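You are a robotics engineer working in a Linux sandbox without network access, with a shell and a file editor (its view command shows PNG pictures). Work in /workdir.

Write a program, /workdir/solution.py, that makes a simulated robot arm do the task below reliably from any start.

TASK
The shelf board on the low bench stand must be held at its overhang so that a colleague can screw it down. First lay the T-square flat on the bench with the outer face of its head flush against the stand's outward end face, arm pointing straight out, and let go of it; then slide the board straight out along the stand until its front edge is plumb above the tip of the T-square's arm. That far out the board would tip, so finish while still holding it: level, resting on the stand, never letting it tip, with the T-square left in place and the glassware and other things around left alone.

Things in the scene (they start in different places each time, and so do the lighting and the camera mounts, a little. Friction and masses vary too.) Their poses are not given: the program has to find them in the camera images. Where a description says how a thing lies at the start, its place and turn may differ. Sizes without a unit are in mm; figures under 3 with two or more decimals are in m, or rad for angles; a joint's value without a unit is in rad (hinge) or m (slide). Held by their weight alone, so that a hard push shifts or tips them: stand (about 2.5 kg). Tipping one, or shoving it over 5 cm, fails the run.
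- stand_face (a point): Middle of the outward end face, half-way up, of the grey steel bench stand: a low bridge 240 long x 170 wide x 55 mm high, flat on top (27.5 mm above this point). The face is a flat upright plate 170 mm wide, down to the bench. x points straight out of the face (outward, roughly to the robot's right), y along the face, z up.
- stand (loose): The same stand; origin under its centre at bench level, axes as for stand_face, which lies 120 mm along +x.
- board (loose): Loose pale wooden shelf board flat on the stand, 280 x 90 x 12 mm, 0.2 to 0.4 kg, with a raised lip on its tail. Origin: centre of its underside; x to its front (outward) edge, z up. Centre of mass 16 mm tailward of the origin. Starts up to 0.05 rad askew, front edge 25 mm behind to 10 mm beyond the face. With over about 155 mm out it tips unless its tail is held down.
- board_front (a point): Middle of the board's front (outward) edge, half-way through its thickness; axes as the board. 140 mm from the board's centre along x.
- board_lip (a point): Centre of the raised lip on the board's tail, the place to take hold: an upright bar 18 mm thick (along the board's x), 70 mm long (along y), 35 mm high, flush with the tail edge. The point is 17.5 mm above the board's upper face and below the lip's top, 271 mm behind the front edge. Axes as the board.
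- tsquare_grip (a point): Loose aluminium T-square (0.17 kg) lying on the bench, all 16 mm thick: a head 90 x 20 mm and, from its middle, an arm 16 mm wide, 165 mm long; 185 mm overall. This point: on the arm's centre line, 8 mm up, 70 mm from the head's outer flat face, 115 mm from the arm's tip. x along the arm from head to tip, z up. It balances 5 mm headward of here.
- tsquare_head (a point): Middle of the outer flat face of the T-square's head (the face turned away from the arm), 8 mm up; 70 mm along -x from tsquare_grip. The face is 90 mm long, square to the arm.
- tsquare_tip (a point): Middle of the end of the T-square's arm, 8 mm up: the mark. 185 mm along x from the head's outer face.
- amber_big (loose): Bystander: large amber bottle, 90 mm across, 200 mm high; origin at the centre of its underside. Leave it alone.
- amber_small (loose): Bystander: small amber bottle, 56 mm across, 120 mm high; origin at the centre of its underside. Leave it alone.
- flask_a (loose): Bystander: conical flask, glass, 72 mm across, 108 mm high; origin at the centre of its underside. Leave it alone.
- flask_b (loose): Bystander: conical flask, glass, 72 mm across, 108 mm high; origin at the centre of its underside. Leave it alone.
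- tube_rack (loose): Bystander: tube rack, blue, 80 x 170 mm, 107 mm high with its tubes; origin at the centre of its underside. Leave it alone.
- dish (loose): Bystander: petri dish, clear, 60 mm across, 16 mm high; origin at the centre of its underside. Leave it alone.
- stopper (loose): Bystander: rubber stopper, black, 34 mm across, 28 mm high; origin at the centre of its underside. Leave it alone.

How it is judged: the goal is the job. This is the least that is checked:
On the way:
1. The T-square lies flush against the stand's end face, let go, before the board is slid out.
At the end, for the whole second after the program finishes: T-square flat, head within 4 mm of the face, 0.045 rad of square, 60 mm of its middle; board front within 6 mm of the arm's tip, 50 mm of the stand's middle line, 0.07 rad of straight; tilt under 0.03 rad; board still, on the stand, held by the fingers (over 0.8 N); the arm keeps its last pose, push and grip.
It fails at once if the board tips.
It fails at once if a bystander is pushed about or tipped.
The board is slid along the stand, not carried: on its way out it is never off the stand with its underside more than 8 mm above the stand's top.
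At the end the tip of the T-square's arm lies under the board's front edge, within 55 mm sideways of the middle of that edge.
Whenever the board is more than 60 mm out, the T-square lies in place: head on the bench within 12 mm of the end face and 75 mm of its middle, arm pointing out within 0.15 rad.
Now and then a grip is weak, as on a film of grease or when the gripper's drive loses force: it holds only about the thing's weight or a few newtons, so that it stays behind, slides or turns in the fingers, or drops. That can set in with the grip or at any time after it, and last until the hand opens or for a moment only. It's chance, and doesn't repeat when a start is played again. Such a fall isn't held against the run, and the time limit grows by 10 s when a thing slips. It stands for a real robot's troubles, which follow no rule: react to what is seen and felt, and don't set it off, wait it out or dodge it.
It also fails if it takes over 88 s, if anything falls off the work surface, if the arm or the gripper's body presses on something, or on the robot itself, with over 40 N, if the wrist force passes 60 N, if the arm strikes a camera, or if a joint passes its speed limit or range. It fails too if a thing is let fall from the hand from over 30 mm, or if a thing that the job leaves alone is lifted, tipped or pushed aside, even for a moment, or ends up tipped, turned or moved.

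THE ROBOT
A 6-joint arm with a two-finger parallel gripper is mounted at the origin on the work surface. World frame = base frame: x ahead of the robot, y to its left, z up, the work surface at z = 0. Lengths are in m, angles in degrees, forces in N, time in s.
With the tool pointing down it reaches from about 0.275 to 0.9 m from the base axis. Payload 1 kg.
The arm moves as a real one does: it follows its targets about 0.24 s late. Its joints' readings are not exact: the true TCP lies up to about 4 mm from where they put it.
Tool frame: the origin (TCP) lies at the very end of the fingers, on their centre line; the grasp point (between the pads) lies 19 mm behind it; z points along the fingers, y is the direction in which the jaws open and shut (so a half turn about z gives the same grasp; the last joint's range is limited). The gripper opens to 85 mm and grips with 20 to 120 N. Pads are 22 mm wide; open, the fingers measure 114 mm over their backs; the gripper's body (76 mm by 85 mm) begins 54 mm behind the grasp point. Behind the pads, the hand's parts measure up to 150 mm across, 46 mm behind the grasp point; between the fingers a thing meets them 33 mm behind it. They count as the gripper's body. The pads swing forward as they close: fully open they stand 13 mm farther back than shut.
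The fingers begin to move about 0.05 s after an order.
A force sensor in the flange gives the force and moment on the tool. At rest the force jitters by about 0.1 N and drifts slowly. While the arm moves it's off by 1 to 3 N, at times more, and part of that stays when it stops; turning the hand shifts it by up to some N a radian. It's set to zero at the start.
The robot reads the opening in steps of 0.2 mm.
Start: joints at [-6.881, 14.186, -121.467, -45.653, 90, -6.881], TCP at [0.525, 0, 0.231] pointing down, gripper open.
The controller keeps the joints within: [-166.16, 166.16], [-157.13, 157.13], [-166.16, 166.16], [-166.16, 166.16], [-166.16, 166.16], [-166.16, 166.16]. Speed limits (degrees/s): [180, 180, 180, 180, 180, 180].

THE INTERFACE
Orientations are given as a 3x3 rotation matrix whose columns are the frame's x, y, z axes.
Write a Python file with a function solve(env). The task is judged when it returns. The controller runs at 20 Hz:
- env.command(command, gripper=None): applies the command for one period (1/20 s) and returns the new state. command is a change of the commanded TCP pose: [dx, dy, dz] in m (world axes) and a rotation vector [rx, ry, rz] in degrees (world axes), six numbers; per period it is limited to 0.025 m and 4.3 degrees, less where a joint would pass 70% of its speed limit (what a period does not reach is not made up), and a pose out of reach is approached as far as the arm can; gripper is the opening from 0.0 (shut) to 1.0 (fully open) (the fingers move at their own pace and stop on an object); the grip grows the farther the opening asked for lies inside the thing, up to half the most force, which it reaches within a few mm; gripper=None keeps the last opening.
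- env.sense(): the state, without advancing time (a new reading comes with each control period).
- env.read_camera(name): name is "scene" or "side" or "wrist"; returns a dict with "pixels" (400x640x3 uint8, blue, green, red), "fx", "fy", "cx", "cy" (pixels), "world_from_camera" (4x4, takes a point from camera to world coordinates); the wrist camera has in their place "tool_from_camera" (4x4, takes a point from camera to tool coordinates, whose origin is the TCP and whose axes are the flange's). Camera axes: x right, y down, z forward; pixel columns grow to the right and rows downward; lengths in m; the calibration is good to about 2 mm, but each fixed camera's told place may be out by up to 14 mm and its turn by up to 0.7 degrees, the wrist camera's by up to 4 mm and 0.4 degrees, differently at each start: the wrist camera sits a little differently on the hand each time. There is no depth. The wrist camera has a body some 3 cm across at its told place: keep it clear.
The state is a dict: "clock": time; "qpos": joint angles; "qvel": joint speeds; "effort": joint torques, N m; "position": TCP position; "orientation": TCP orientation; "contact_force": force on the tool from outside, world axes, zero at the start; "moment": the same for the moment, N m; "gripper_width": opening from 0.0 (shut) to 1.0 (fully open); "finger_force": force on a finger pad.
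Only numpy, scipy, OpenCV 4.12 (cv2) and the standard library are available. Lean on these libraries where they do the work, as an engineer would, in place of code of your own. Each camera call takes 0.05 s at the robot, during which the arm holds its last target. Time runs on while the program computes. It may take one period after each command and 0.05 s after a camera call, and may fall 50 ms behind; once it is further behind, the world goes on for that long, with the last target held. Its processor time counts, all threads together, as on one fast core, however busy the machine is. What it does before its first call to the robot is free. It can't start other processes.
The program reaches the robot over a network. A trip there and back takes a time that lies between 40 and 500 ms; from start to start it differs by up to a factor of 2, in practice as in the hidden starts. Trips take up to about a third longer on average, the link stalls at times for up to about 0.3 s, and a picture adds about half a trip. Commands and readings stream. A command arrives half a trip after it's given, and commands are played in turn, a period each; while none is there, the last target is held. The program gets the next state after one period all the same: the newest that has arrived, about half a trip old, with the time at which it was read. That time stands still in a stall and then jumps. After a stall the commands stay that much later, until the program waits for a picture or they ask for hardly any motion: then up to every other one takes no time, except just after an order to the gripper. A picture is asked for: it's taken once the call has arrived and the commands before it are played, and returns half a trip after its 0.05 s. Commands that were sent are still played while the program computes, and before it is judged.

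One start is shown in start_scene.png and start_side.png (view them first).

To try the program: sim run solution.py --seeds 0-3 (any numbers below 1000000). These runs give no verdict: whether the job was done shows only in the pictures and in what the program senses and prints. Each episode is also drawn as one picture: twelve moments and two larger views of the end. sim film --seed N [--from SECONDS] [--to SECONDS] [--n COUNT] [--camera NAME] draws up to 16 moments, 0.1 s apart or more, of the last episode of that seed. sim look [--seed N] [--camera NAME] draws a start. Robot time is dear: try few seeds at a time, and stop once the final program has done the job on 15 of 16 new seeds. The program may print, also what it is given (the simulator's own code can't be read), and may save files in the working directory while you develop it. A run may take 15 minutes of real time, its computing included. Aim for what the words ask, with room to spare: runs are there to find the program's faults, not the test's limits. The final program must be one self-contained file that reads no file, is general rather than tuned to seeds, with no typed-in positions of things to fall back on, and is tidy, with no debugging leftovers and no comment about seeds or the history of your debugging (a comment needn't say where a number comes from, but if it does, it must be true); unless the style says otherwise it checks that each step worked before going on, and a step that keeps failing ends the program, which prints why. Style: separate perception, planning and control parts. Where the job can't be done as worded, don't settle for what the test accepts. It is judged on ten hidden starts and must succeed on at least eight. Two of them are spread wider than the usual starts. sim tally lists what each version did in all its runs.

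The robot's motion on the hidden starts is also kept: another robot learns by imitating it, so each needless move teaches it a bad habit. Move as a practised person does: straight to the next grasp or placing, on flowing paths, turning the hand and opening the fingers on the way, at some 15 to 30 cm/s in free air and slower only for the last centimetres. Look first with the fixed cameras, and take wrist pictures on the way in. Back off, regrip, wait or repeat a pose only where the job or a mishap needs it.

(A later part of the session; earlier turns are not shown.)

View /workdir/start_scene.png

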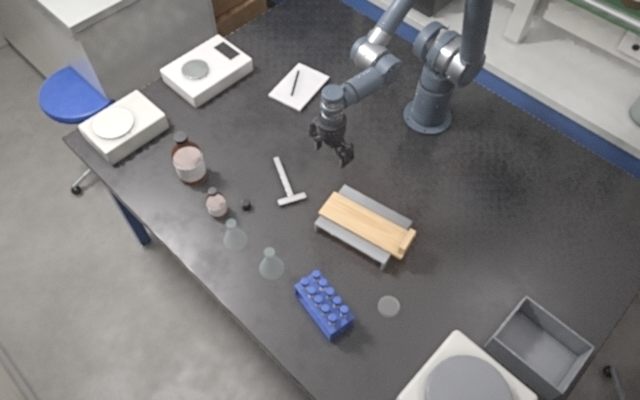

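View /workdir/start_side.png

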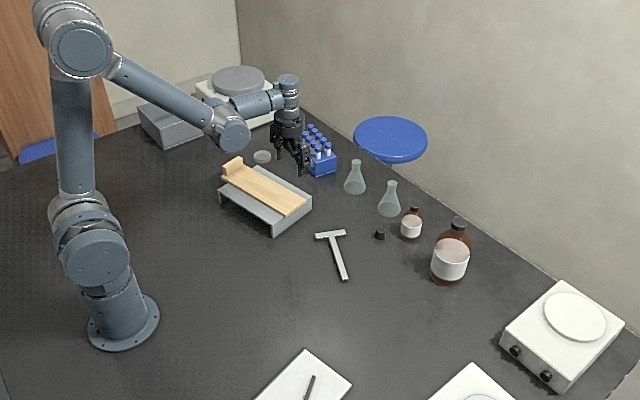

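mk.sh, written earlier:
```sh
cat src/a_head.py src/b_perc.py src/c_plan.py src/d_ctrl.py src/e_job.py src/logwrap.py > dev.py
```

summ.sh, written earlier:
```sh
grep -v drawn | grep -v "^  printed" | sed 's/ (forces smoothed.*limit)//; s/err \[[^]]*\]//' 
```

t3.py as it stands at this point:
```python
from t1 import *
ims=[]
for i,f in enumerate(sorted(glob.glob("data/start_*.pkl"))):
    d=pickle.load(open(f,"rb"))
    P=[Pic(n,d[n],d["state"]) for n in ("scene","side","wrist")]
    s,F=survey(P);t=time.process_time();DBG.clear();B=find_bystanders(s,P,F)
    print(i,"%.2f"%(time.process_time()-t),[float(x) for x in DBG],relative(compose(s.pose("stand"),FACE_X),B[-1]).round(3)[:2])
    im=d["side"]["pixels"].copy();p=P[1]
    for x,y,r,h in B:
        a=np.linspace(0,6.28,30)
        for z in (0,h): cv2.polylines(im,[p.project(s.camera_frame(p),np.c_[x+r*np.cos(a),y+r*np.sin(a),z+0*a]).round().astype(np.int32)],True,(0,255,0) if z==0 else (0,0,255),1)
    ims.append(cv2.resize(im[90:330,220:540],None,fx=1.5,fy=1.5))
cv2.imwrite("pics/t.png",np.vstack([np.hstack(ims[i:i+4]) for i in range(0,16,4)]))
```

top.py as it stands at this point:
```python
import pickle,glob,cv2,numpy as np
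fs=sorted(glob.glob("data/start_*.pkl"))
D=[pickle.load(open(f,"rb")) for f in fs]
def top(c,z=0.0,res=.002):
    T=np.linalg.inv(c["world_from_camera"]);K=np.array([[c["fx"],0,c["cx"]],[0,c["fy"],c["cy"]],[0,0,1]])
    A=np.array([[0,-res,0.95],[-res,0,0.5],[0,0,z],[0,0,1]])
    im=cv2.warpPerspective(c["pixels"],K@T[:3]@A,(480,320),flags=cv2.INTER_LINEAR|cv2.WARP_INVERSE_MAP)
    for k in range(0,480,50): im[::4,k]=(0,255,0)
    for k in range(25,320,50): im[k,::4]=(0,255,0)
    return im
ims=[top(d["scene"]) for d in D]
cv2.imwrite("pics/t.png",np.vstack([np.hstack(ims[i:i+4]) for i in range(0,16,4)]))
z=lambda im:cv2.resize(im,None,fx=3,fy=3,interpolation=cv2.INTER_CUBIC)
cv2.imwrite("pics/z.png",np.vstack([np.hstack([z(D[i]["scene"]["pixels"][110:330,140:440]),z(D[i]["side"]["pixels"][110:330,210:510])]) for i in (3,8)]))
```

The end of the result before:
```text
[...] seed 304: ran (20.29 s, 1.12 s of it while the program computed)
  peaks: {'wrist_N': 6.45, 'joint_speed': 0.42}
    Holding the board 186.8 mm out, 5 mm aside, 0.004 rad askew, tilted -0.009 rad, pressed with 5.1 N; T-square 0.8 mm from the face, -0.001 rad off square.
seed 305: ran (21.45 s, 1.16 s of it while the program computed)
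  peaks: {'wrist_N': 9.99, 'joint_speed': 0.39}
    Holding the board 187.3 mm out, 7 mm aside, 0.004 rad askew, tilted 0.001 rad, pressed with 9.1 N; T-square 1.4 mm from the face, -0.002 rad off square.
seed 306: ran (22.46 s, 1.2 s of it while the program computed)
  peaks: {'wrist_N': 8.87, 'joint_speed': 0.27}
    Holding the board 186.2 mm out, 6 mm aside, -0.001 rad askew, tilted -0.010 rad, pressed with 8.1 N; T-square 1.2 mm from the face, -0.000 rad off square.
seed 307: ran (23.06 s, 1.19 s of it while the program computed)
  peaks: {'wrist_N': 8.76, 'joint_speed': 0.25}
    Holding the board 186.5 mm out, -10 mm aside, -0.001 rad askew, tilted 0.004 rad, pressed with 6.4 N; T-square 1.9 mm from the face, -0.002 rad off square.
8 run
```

```bash
cd /workdir; sim run solution.py --seeds 308-315 2>&1 | sh summ.sh; python3 - <<'E'
import glob,cv2,numpy as np
T=[]
for s in range(300,316):
    im=cv2.imread(glob.glob(f"pics/film_*_{s}.png")[0]);a=im[0:225,0:300];b=im[450:675,900:1200]
    g=lambda x:cv2.cvtColor(x,cv2.COLOR_BGR2GRAY)
    t=cv2.resize(np.dstack([g(b),g(b),g(a)])[40:210,50:260],None,fx=2.3,fy=2.3,interpolation=cv2.INTER_CUBIC);cv2.putText(t,str(s),(5,380),0,.7,(0,255,255),2);T.append(t)
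cv2.imwrite("pics/t.png",np.vstack([np.hstack(T[i:i+4]) for i in range(0,16,4)]))
T=[cv2.resize(cv2.imread(glob.glob(f"pics/film_*_{s}.png")[0])[760:1060,720:1100],None,fx=1.3,fy=1.3) for s in range(300,316)]
cv2.imwrite("pics/z.png",np.vstack([np.hstack(T[i:i+4]) for i in range(0,16,4)]))
E
```

View /workdir/pics/t.png

View /workdir/pics/z.png

```text
seed 308: ran (23.95 s, 1.14 s of it while the program computed)
  peaks: {'wrist_N': 6.69, 'joint_speed': 0.43}
    The grip on the board went weak.
    Holding the board 185.0 mm out, -15 mm aside, -0.001 rad askew, tilted -0.009 rad, pressed with 7.1 N; T-square 0.4 mm from the face, -0.001 rad off square.
seed 309: ran (22.0 s, 1.15 s of it while the program computed)
  peaks: {'wrist_N': 8.6, 'joint_speed': 0.4}
    Holding the board 185.6 mm out, 2 mm aside, -0.005 rad askew, tilted -0.010 rad, pressed with 7.5 N; T-square 1.2 mm from the face, -0.003 rad off square.
seed 310: ran (20.89 s, 1.16 s of it while the program computed)
  peaks: {'wrist_N': 6.98, 'joint_speed': 0.39}
    Holding the board 185.1 mm out, -6 mm aside, 0.005 rad askew, tilted 0.000 rad, pressed with 5.8 N; T-square 2.8 mm from the face, 0.002 rad off square.
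seed 311: ran (20.67 s, 1.23 s of it while the program computed)
  peaks: {'wrist_N': 10.68, 'joint_speed': 0.35}
    Holding the board 186.4 mm out, 7 mm aside, 0.009 rad askew, tilted -0.000 rad, pressed with 10.2 N; T-square 0.8 mm from the face, -0.000 rad off square.
seed 312: ran (21.86 s, 1.11 s of it while the program computed)
  peaks: {'wrist_N': 8.1, 'joint_speed': 0.4}
    Holding the board 185.3 mm out, -7 mm aside, 0.002 rad askew, tilted -0.005 rad, pressed with 7.5 N; T-square 0.5 mm from the face, -0.002 rad off square.
seed 313: ran (20.35 s, 1.1 s of it while the program computed)
  peaks: {'wrist_N': 8.72, 'joint_speed': 0.42}
    Holding the board 186.3 mm out, -3 mm aside, 0.007 rad askew, tilted 0.001 rad, pressed with 8.1 N; T-square 1.9 mm from the face, 0.003 rad off square.
seed 314: ran (32.81 s, 1.31 s of it while the program computed)
  peaks: {'wrist_N': 8.48, 'joint_speed': 0.43}
    The T-square slipped; looking for it again.
    Holding the board 183.3 mm out, -12 mm aside, -0.004 rad askew, tilted -0.009 rad, pressed with 6.6 N; T-square 1.1 mm from the face, -0.003 rad off square.
seed 315: ran (21.77 s, 1.1 s of it while the program computed)
  peaks: {'wrist_N': 9.8, 'joint_speed': 0.43}
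    Holding the board 186.0 mm out, 15 mm aside, 0.010 rad askew, tilted -0.001 rad, pressed with 9.3 N; T-square 1.0 mm from the face, 0.001 rad off square.
8 run
```

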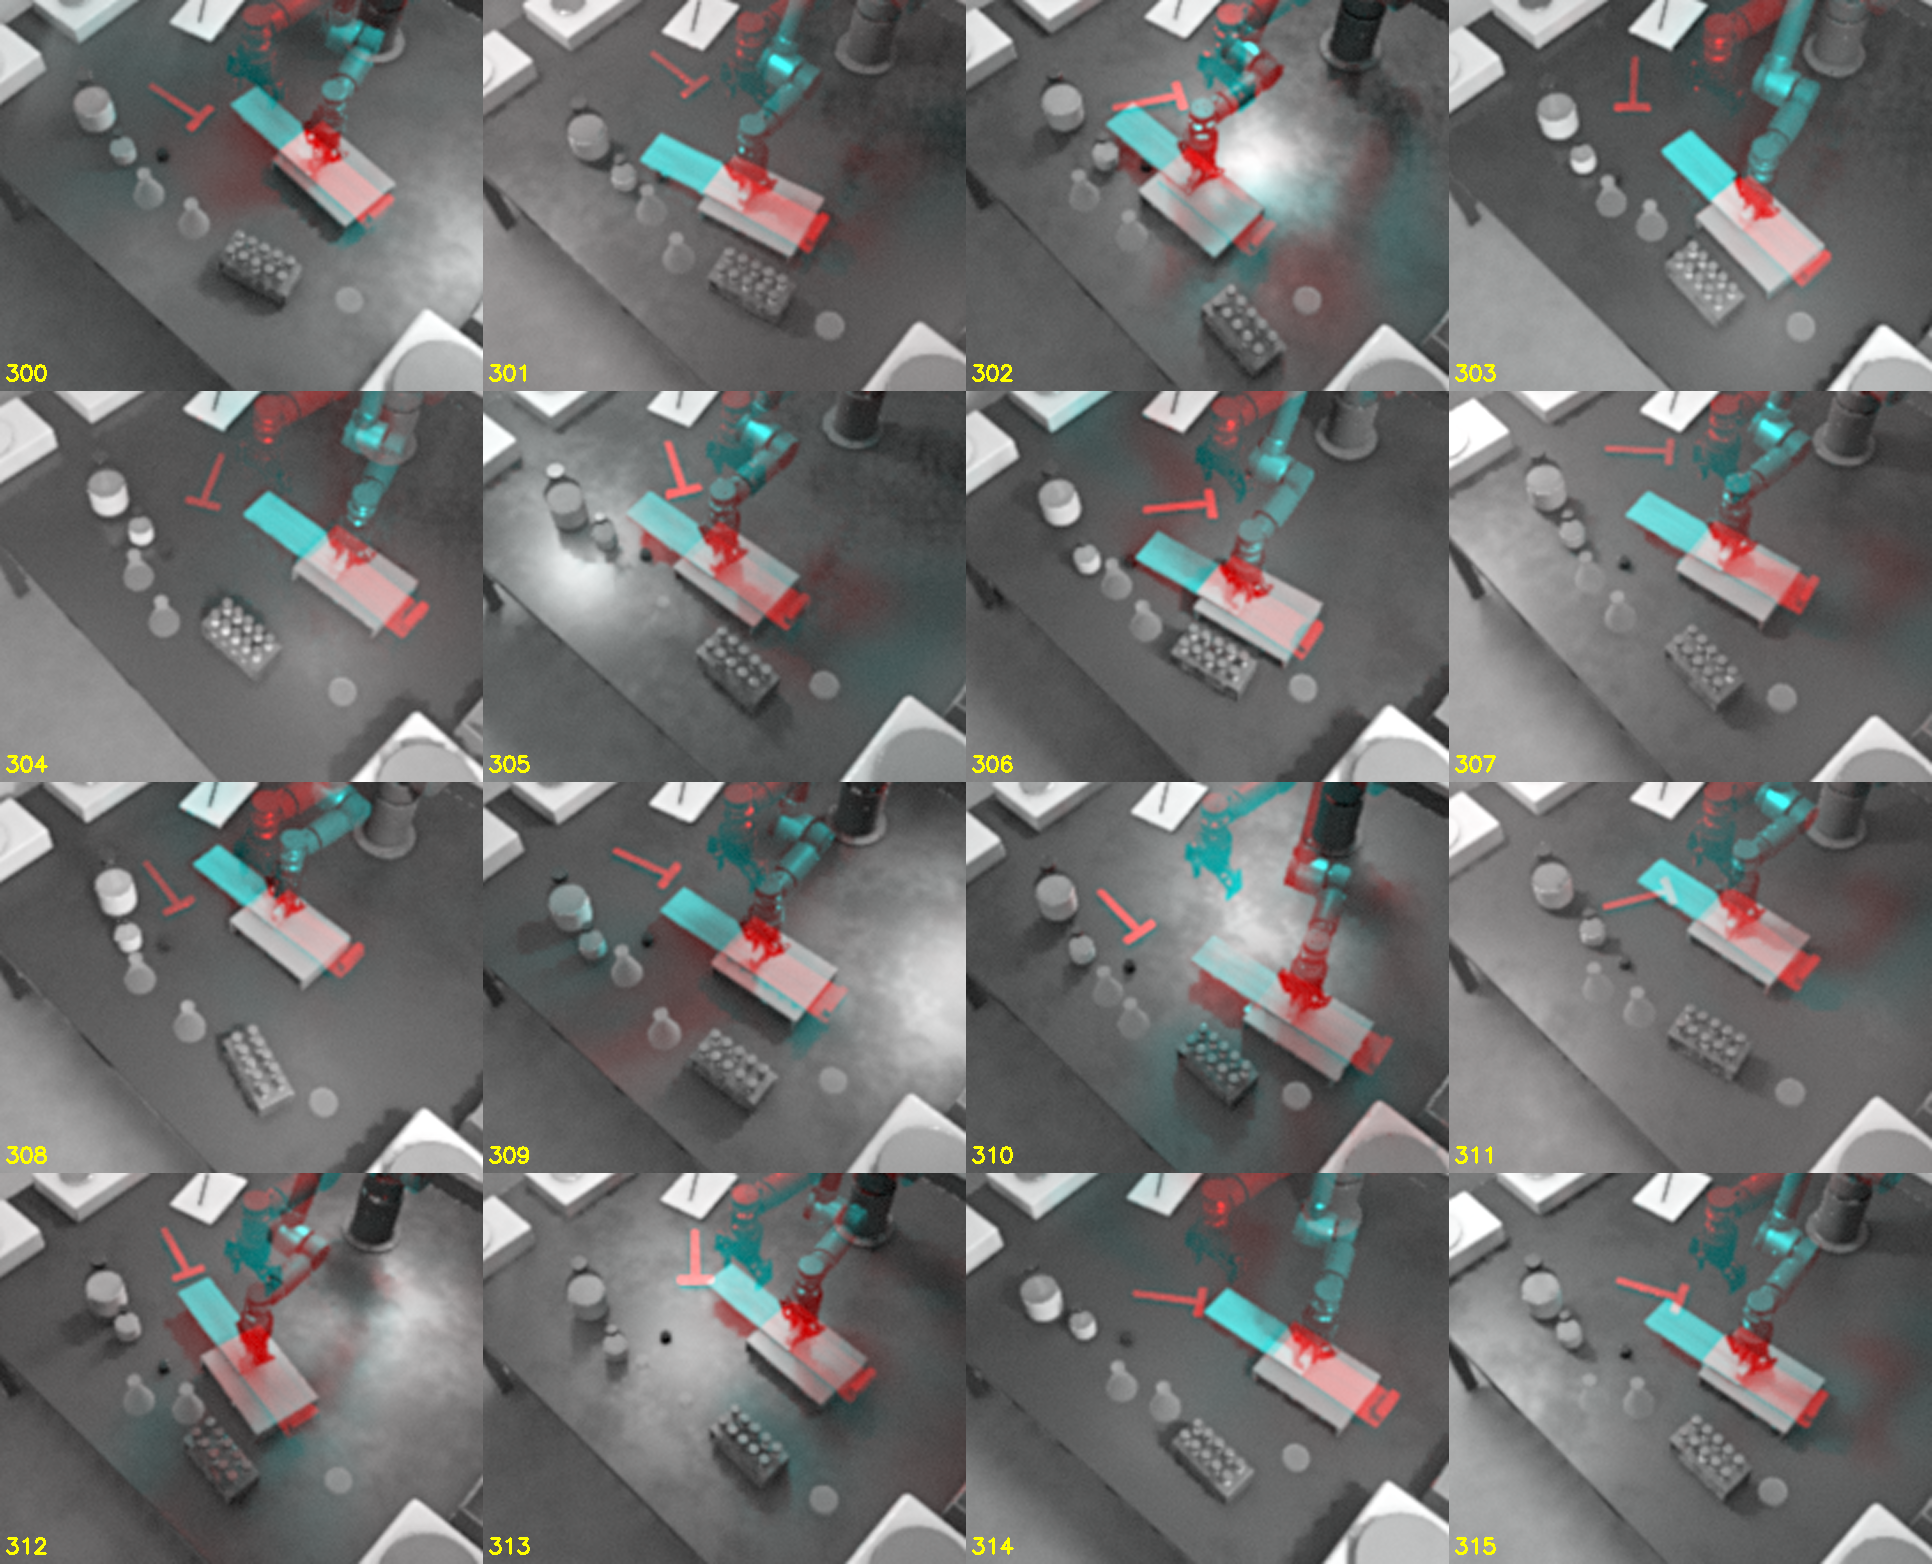

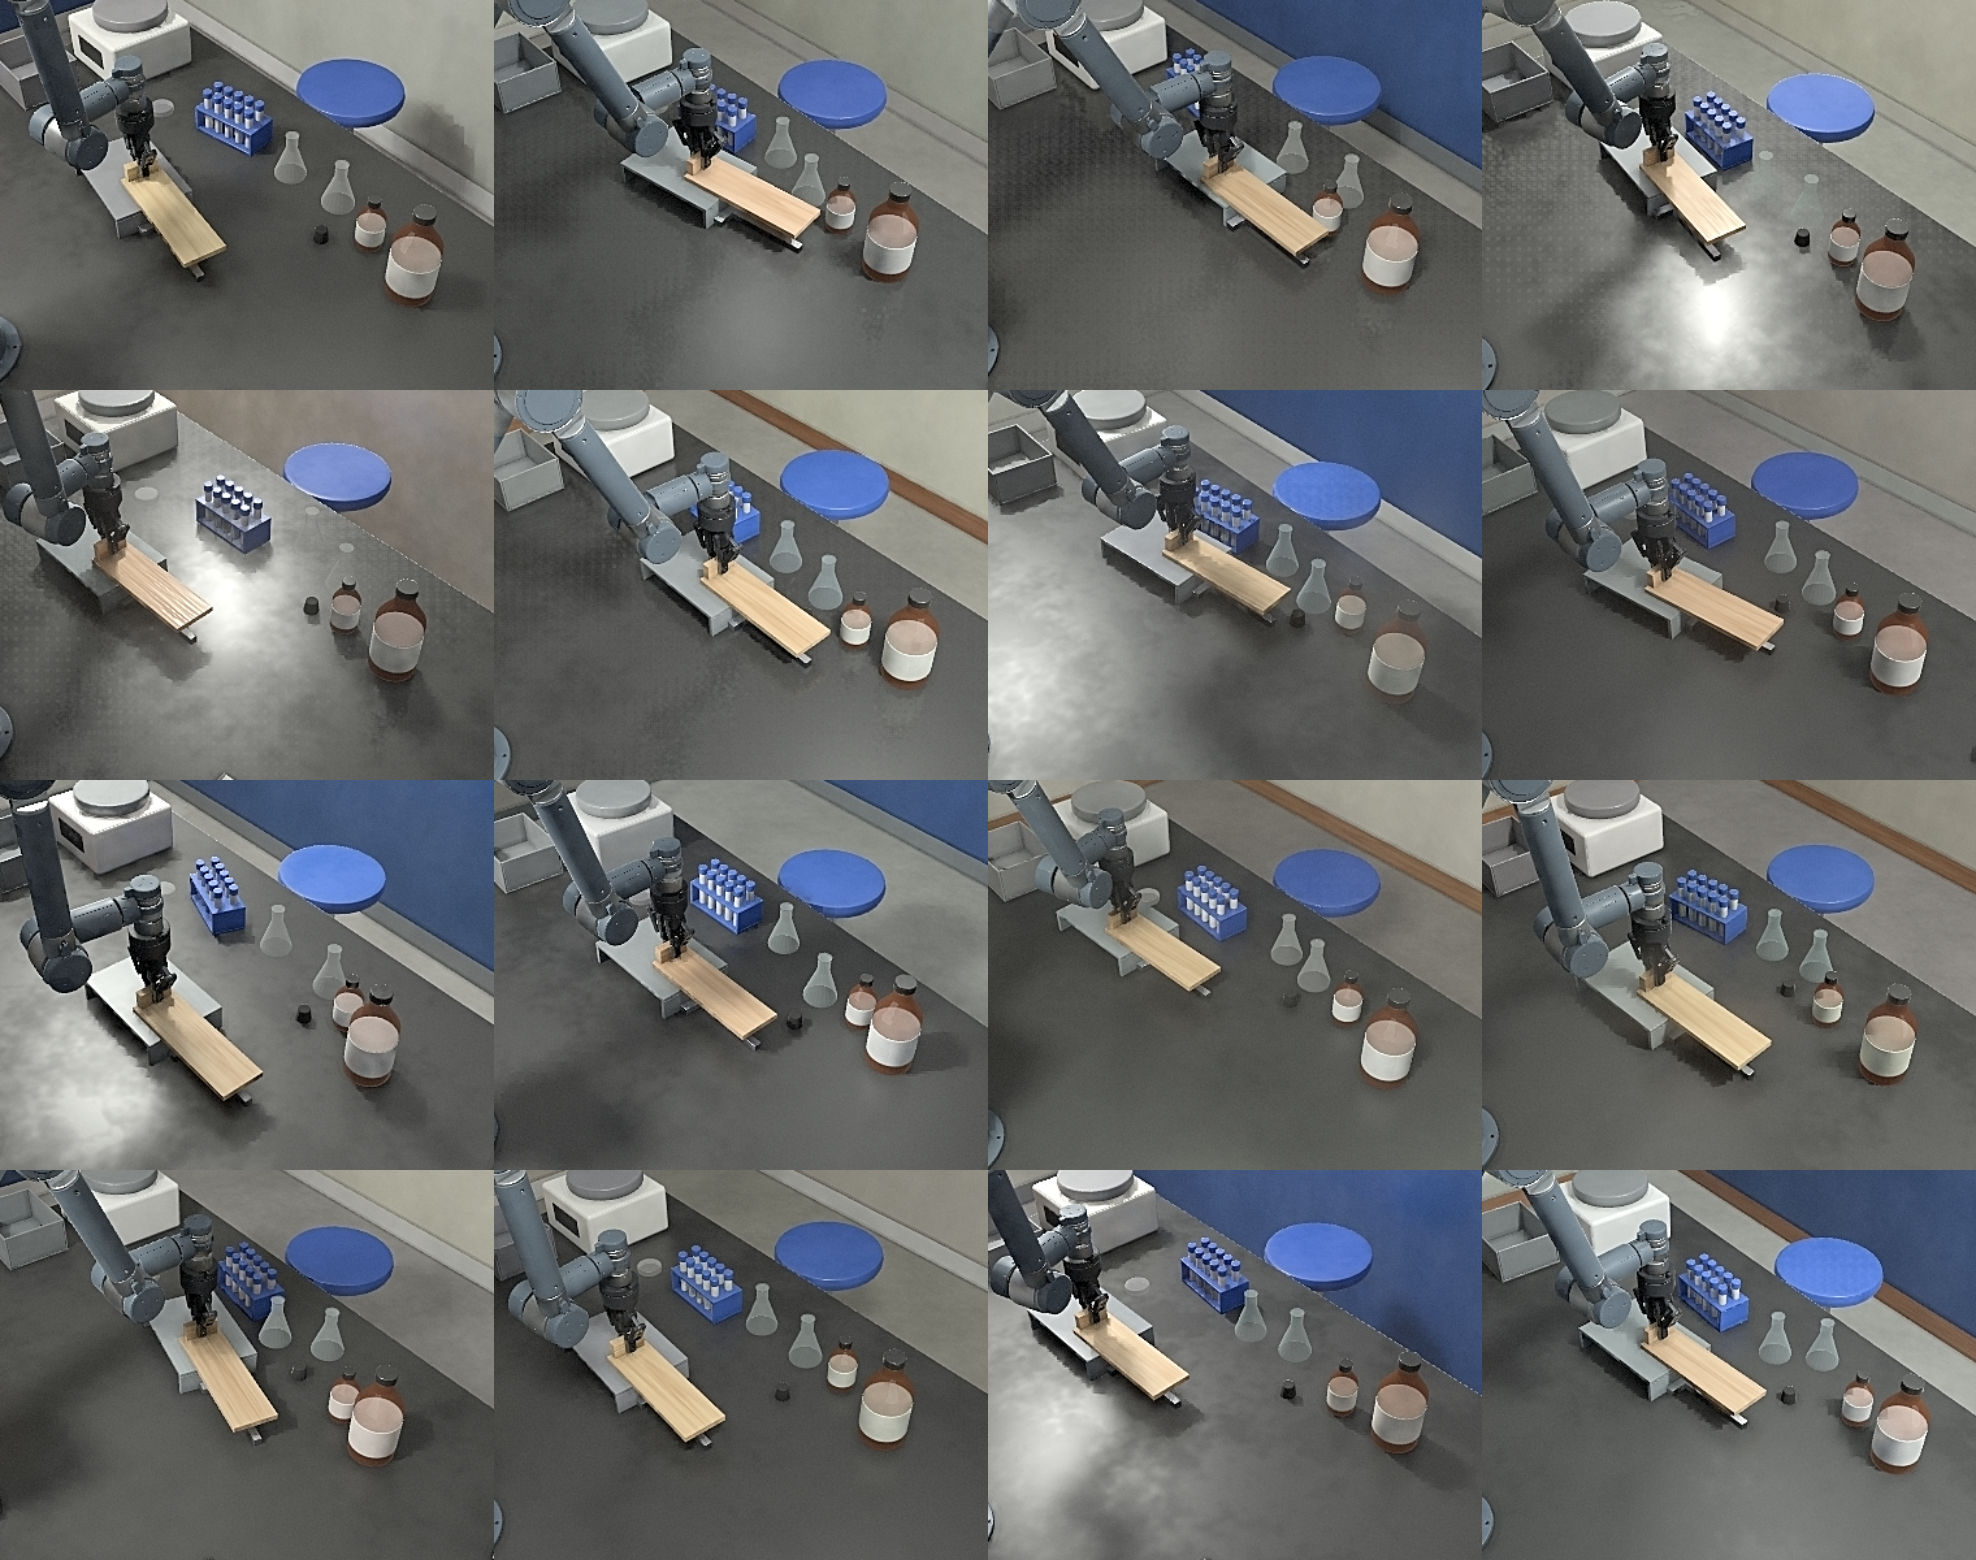

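```bash
cd /workdir; sim film --seed 314 --from 5.5 --to 13 --n 12 --camera wrist; sim film --seed 308 --from 15 --to 23.5 --n 12 --camera side; sim tally solution.py | tail -8; grep -nE "dbg|DBG|seed|open\(|pickle" solution.py; awk 'length>120' solution.py | wc -l; wc -l solution.py; cp pics/part_*_314.png pics/a.png; cp pics/part_*_308.png pics/b.png; mkdir -p dev; mv t?.py exp?.py f_*.py faults.py dev.py dev2.py probe.py mont.py top.py view.py trace.py ed.py mk.sh summ.sh src data dev/; rm -rf __pycache__; ls
```

View /workdir/pics/a.png

View /workdir/pics/b.png

```text
picture: /workdir/pics/part_1_314.png
picture: /workdir/pics/part_2_308.png
version 5, dev.py: 6 runs, on seeds 1,6,14,119-120,135; peak wrist force 11 N, highest fall 0 mm, largest shift of a thing to be left alone 0 mm
version 6, dev2.py: 2 runs, on seeds 1,135; peak wrist force 6 N, highest fall 0 mm, largest shift of a thing to be left alone 0 mm
version 7, dev.py: 8 runs, on seeds 200-207; peak wrist force 10 N, highest fall 0 mm, largest shift of a thing to be left alone 0 mm
version 8, dev.py: 4 runs, on seeds 201-204; peak wrist force 9 N, highest fall 0 mm, largest shift of a thing to be left alone 0 mm
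version 9, f_drop.py: 2 runs, on seeds 210-211; peak wrist force 10 N, highest fall 27 mm, largest shift of a thing to be left alone 0 mm
version 10, f_stay.py: 1 runs, on seeds 212; peak wrist force 7 N, highest fall 0 mm, largest shift of a thing to be left alone 0 mm
version 11, f_slip.py: 1 runs, on seeds 213; peak wrist force 14 N, highest fall 24 mm, largest shift of a thing to be left alone 0 mm
version 12, solution.py as it stands: 16 runs, on seeds 300-315; peak wrist force 11 N, highest fall 0 mm, largest shift of a thing to be left alone 0 mm
0
1244 solution.py
dev
pics
solution.py
start_scene.png
start_side.png
```

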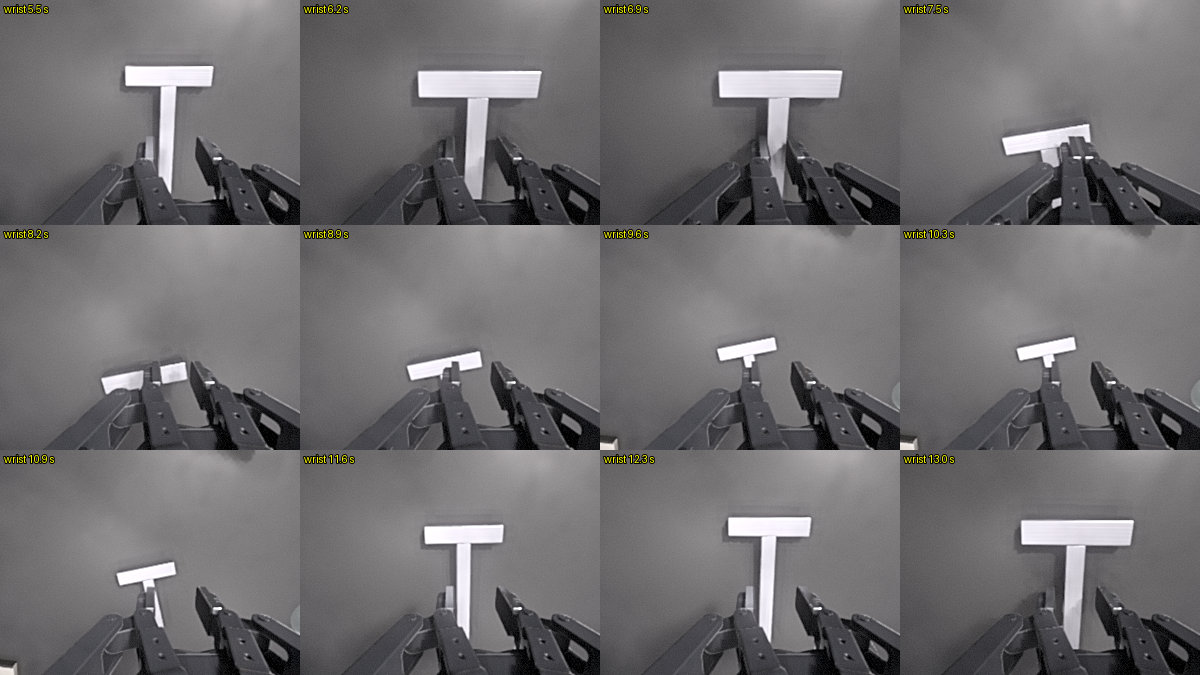

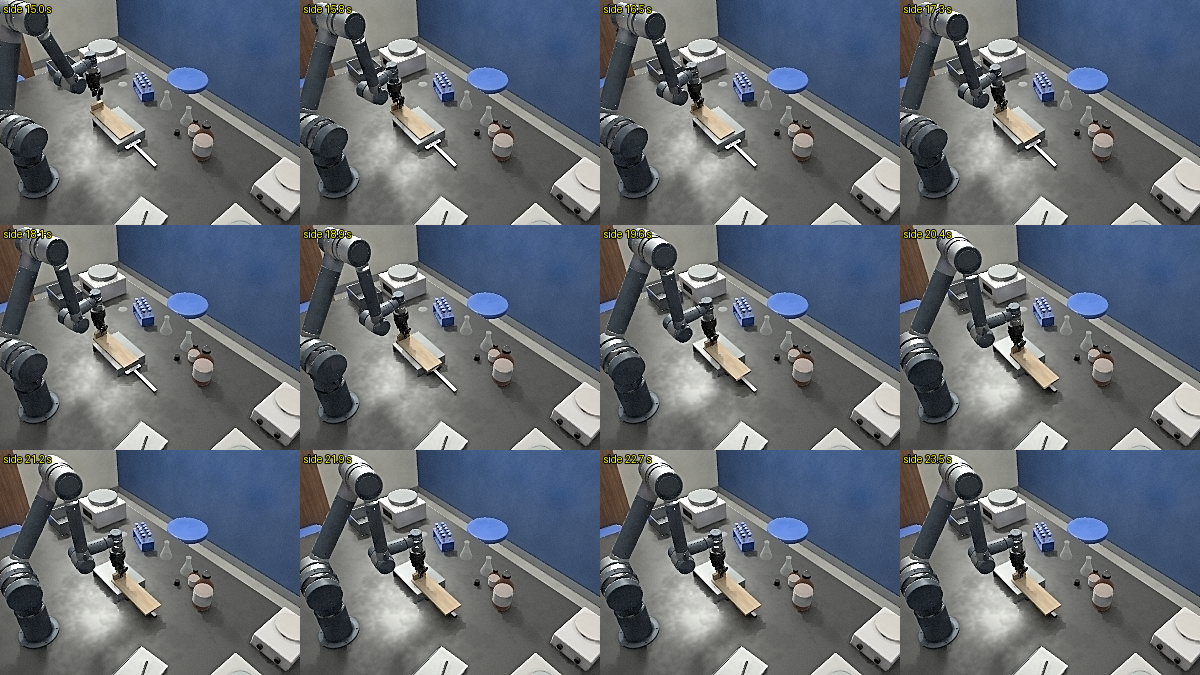

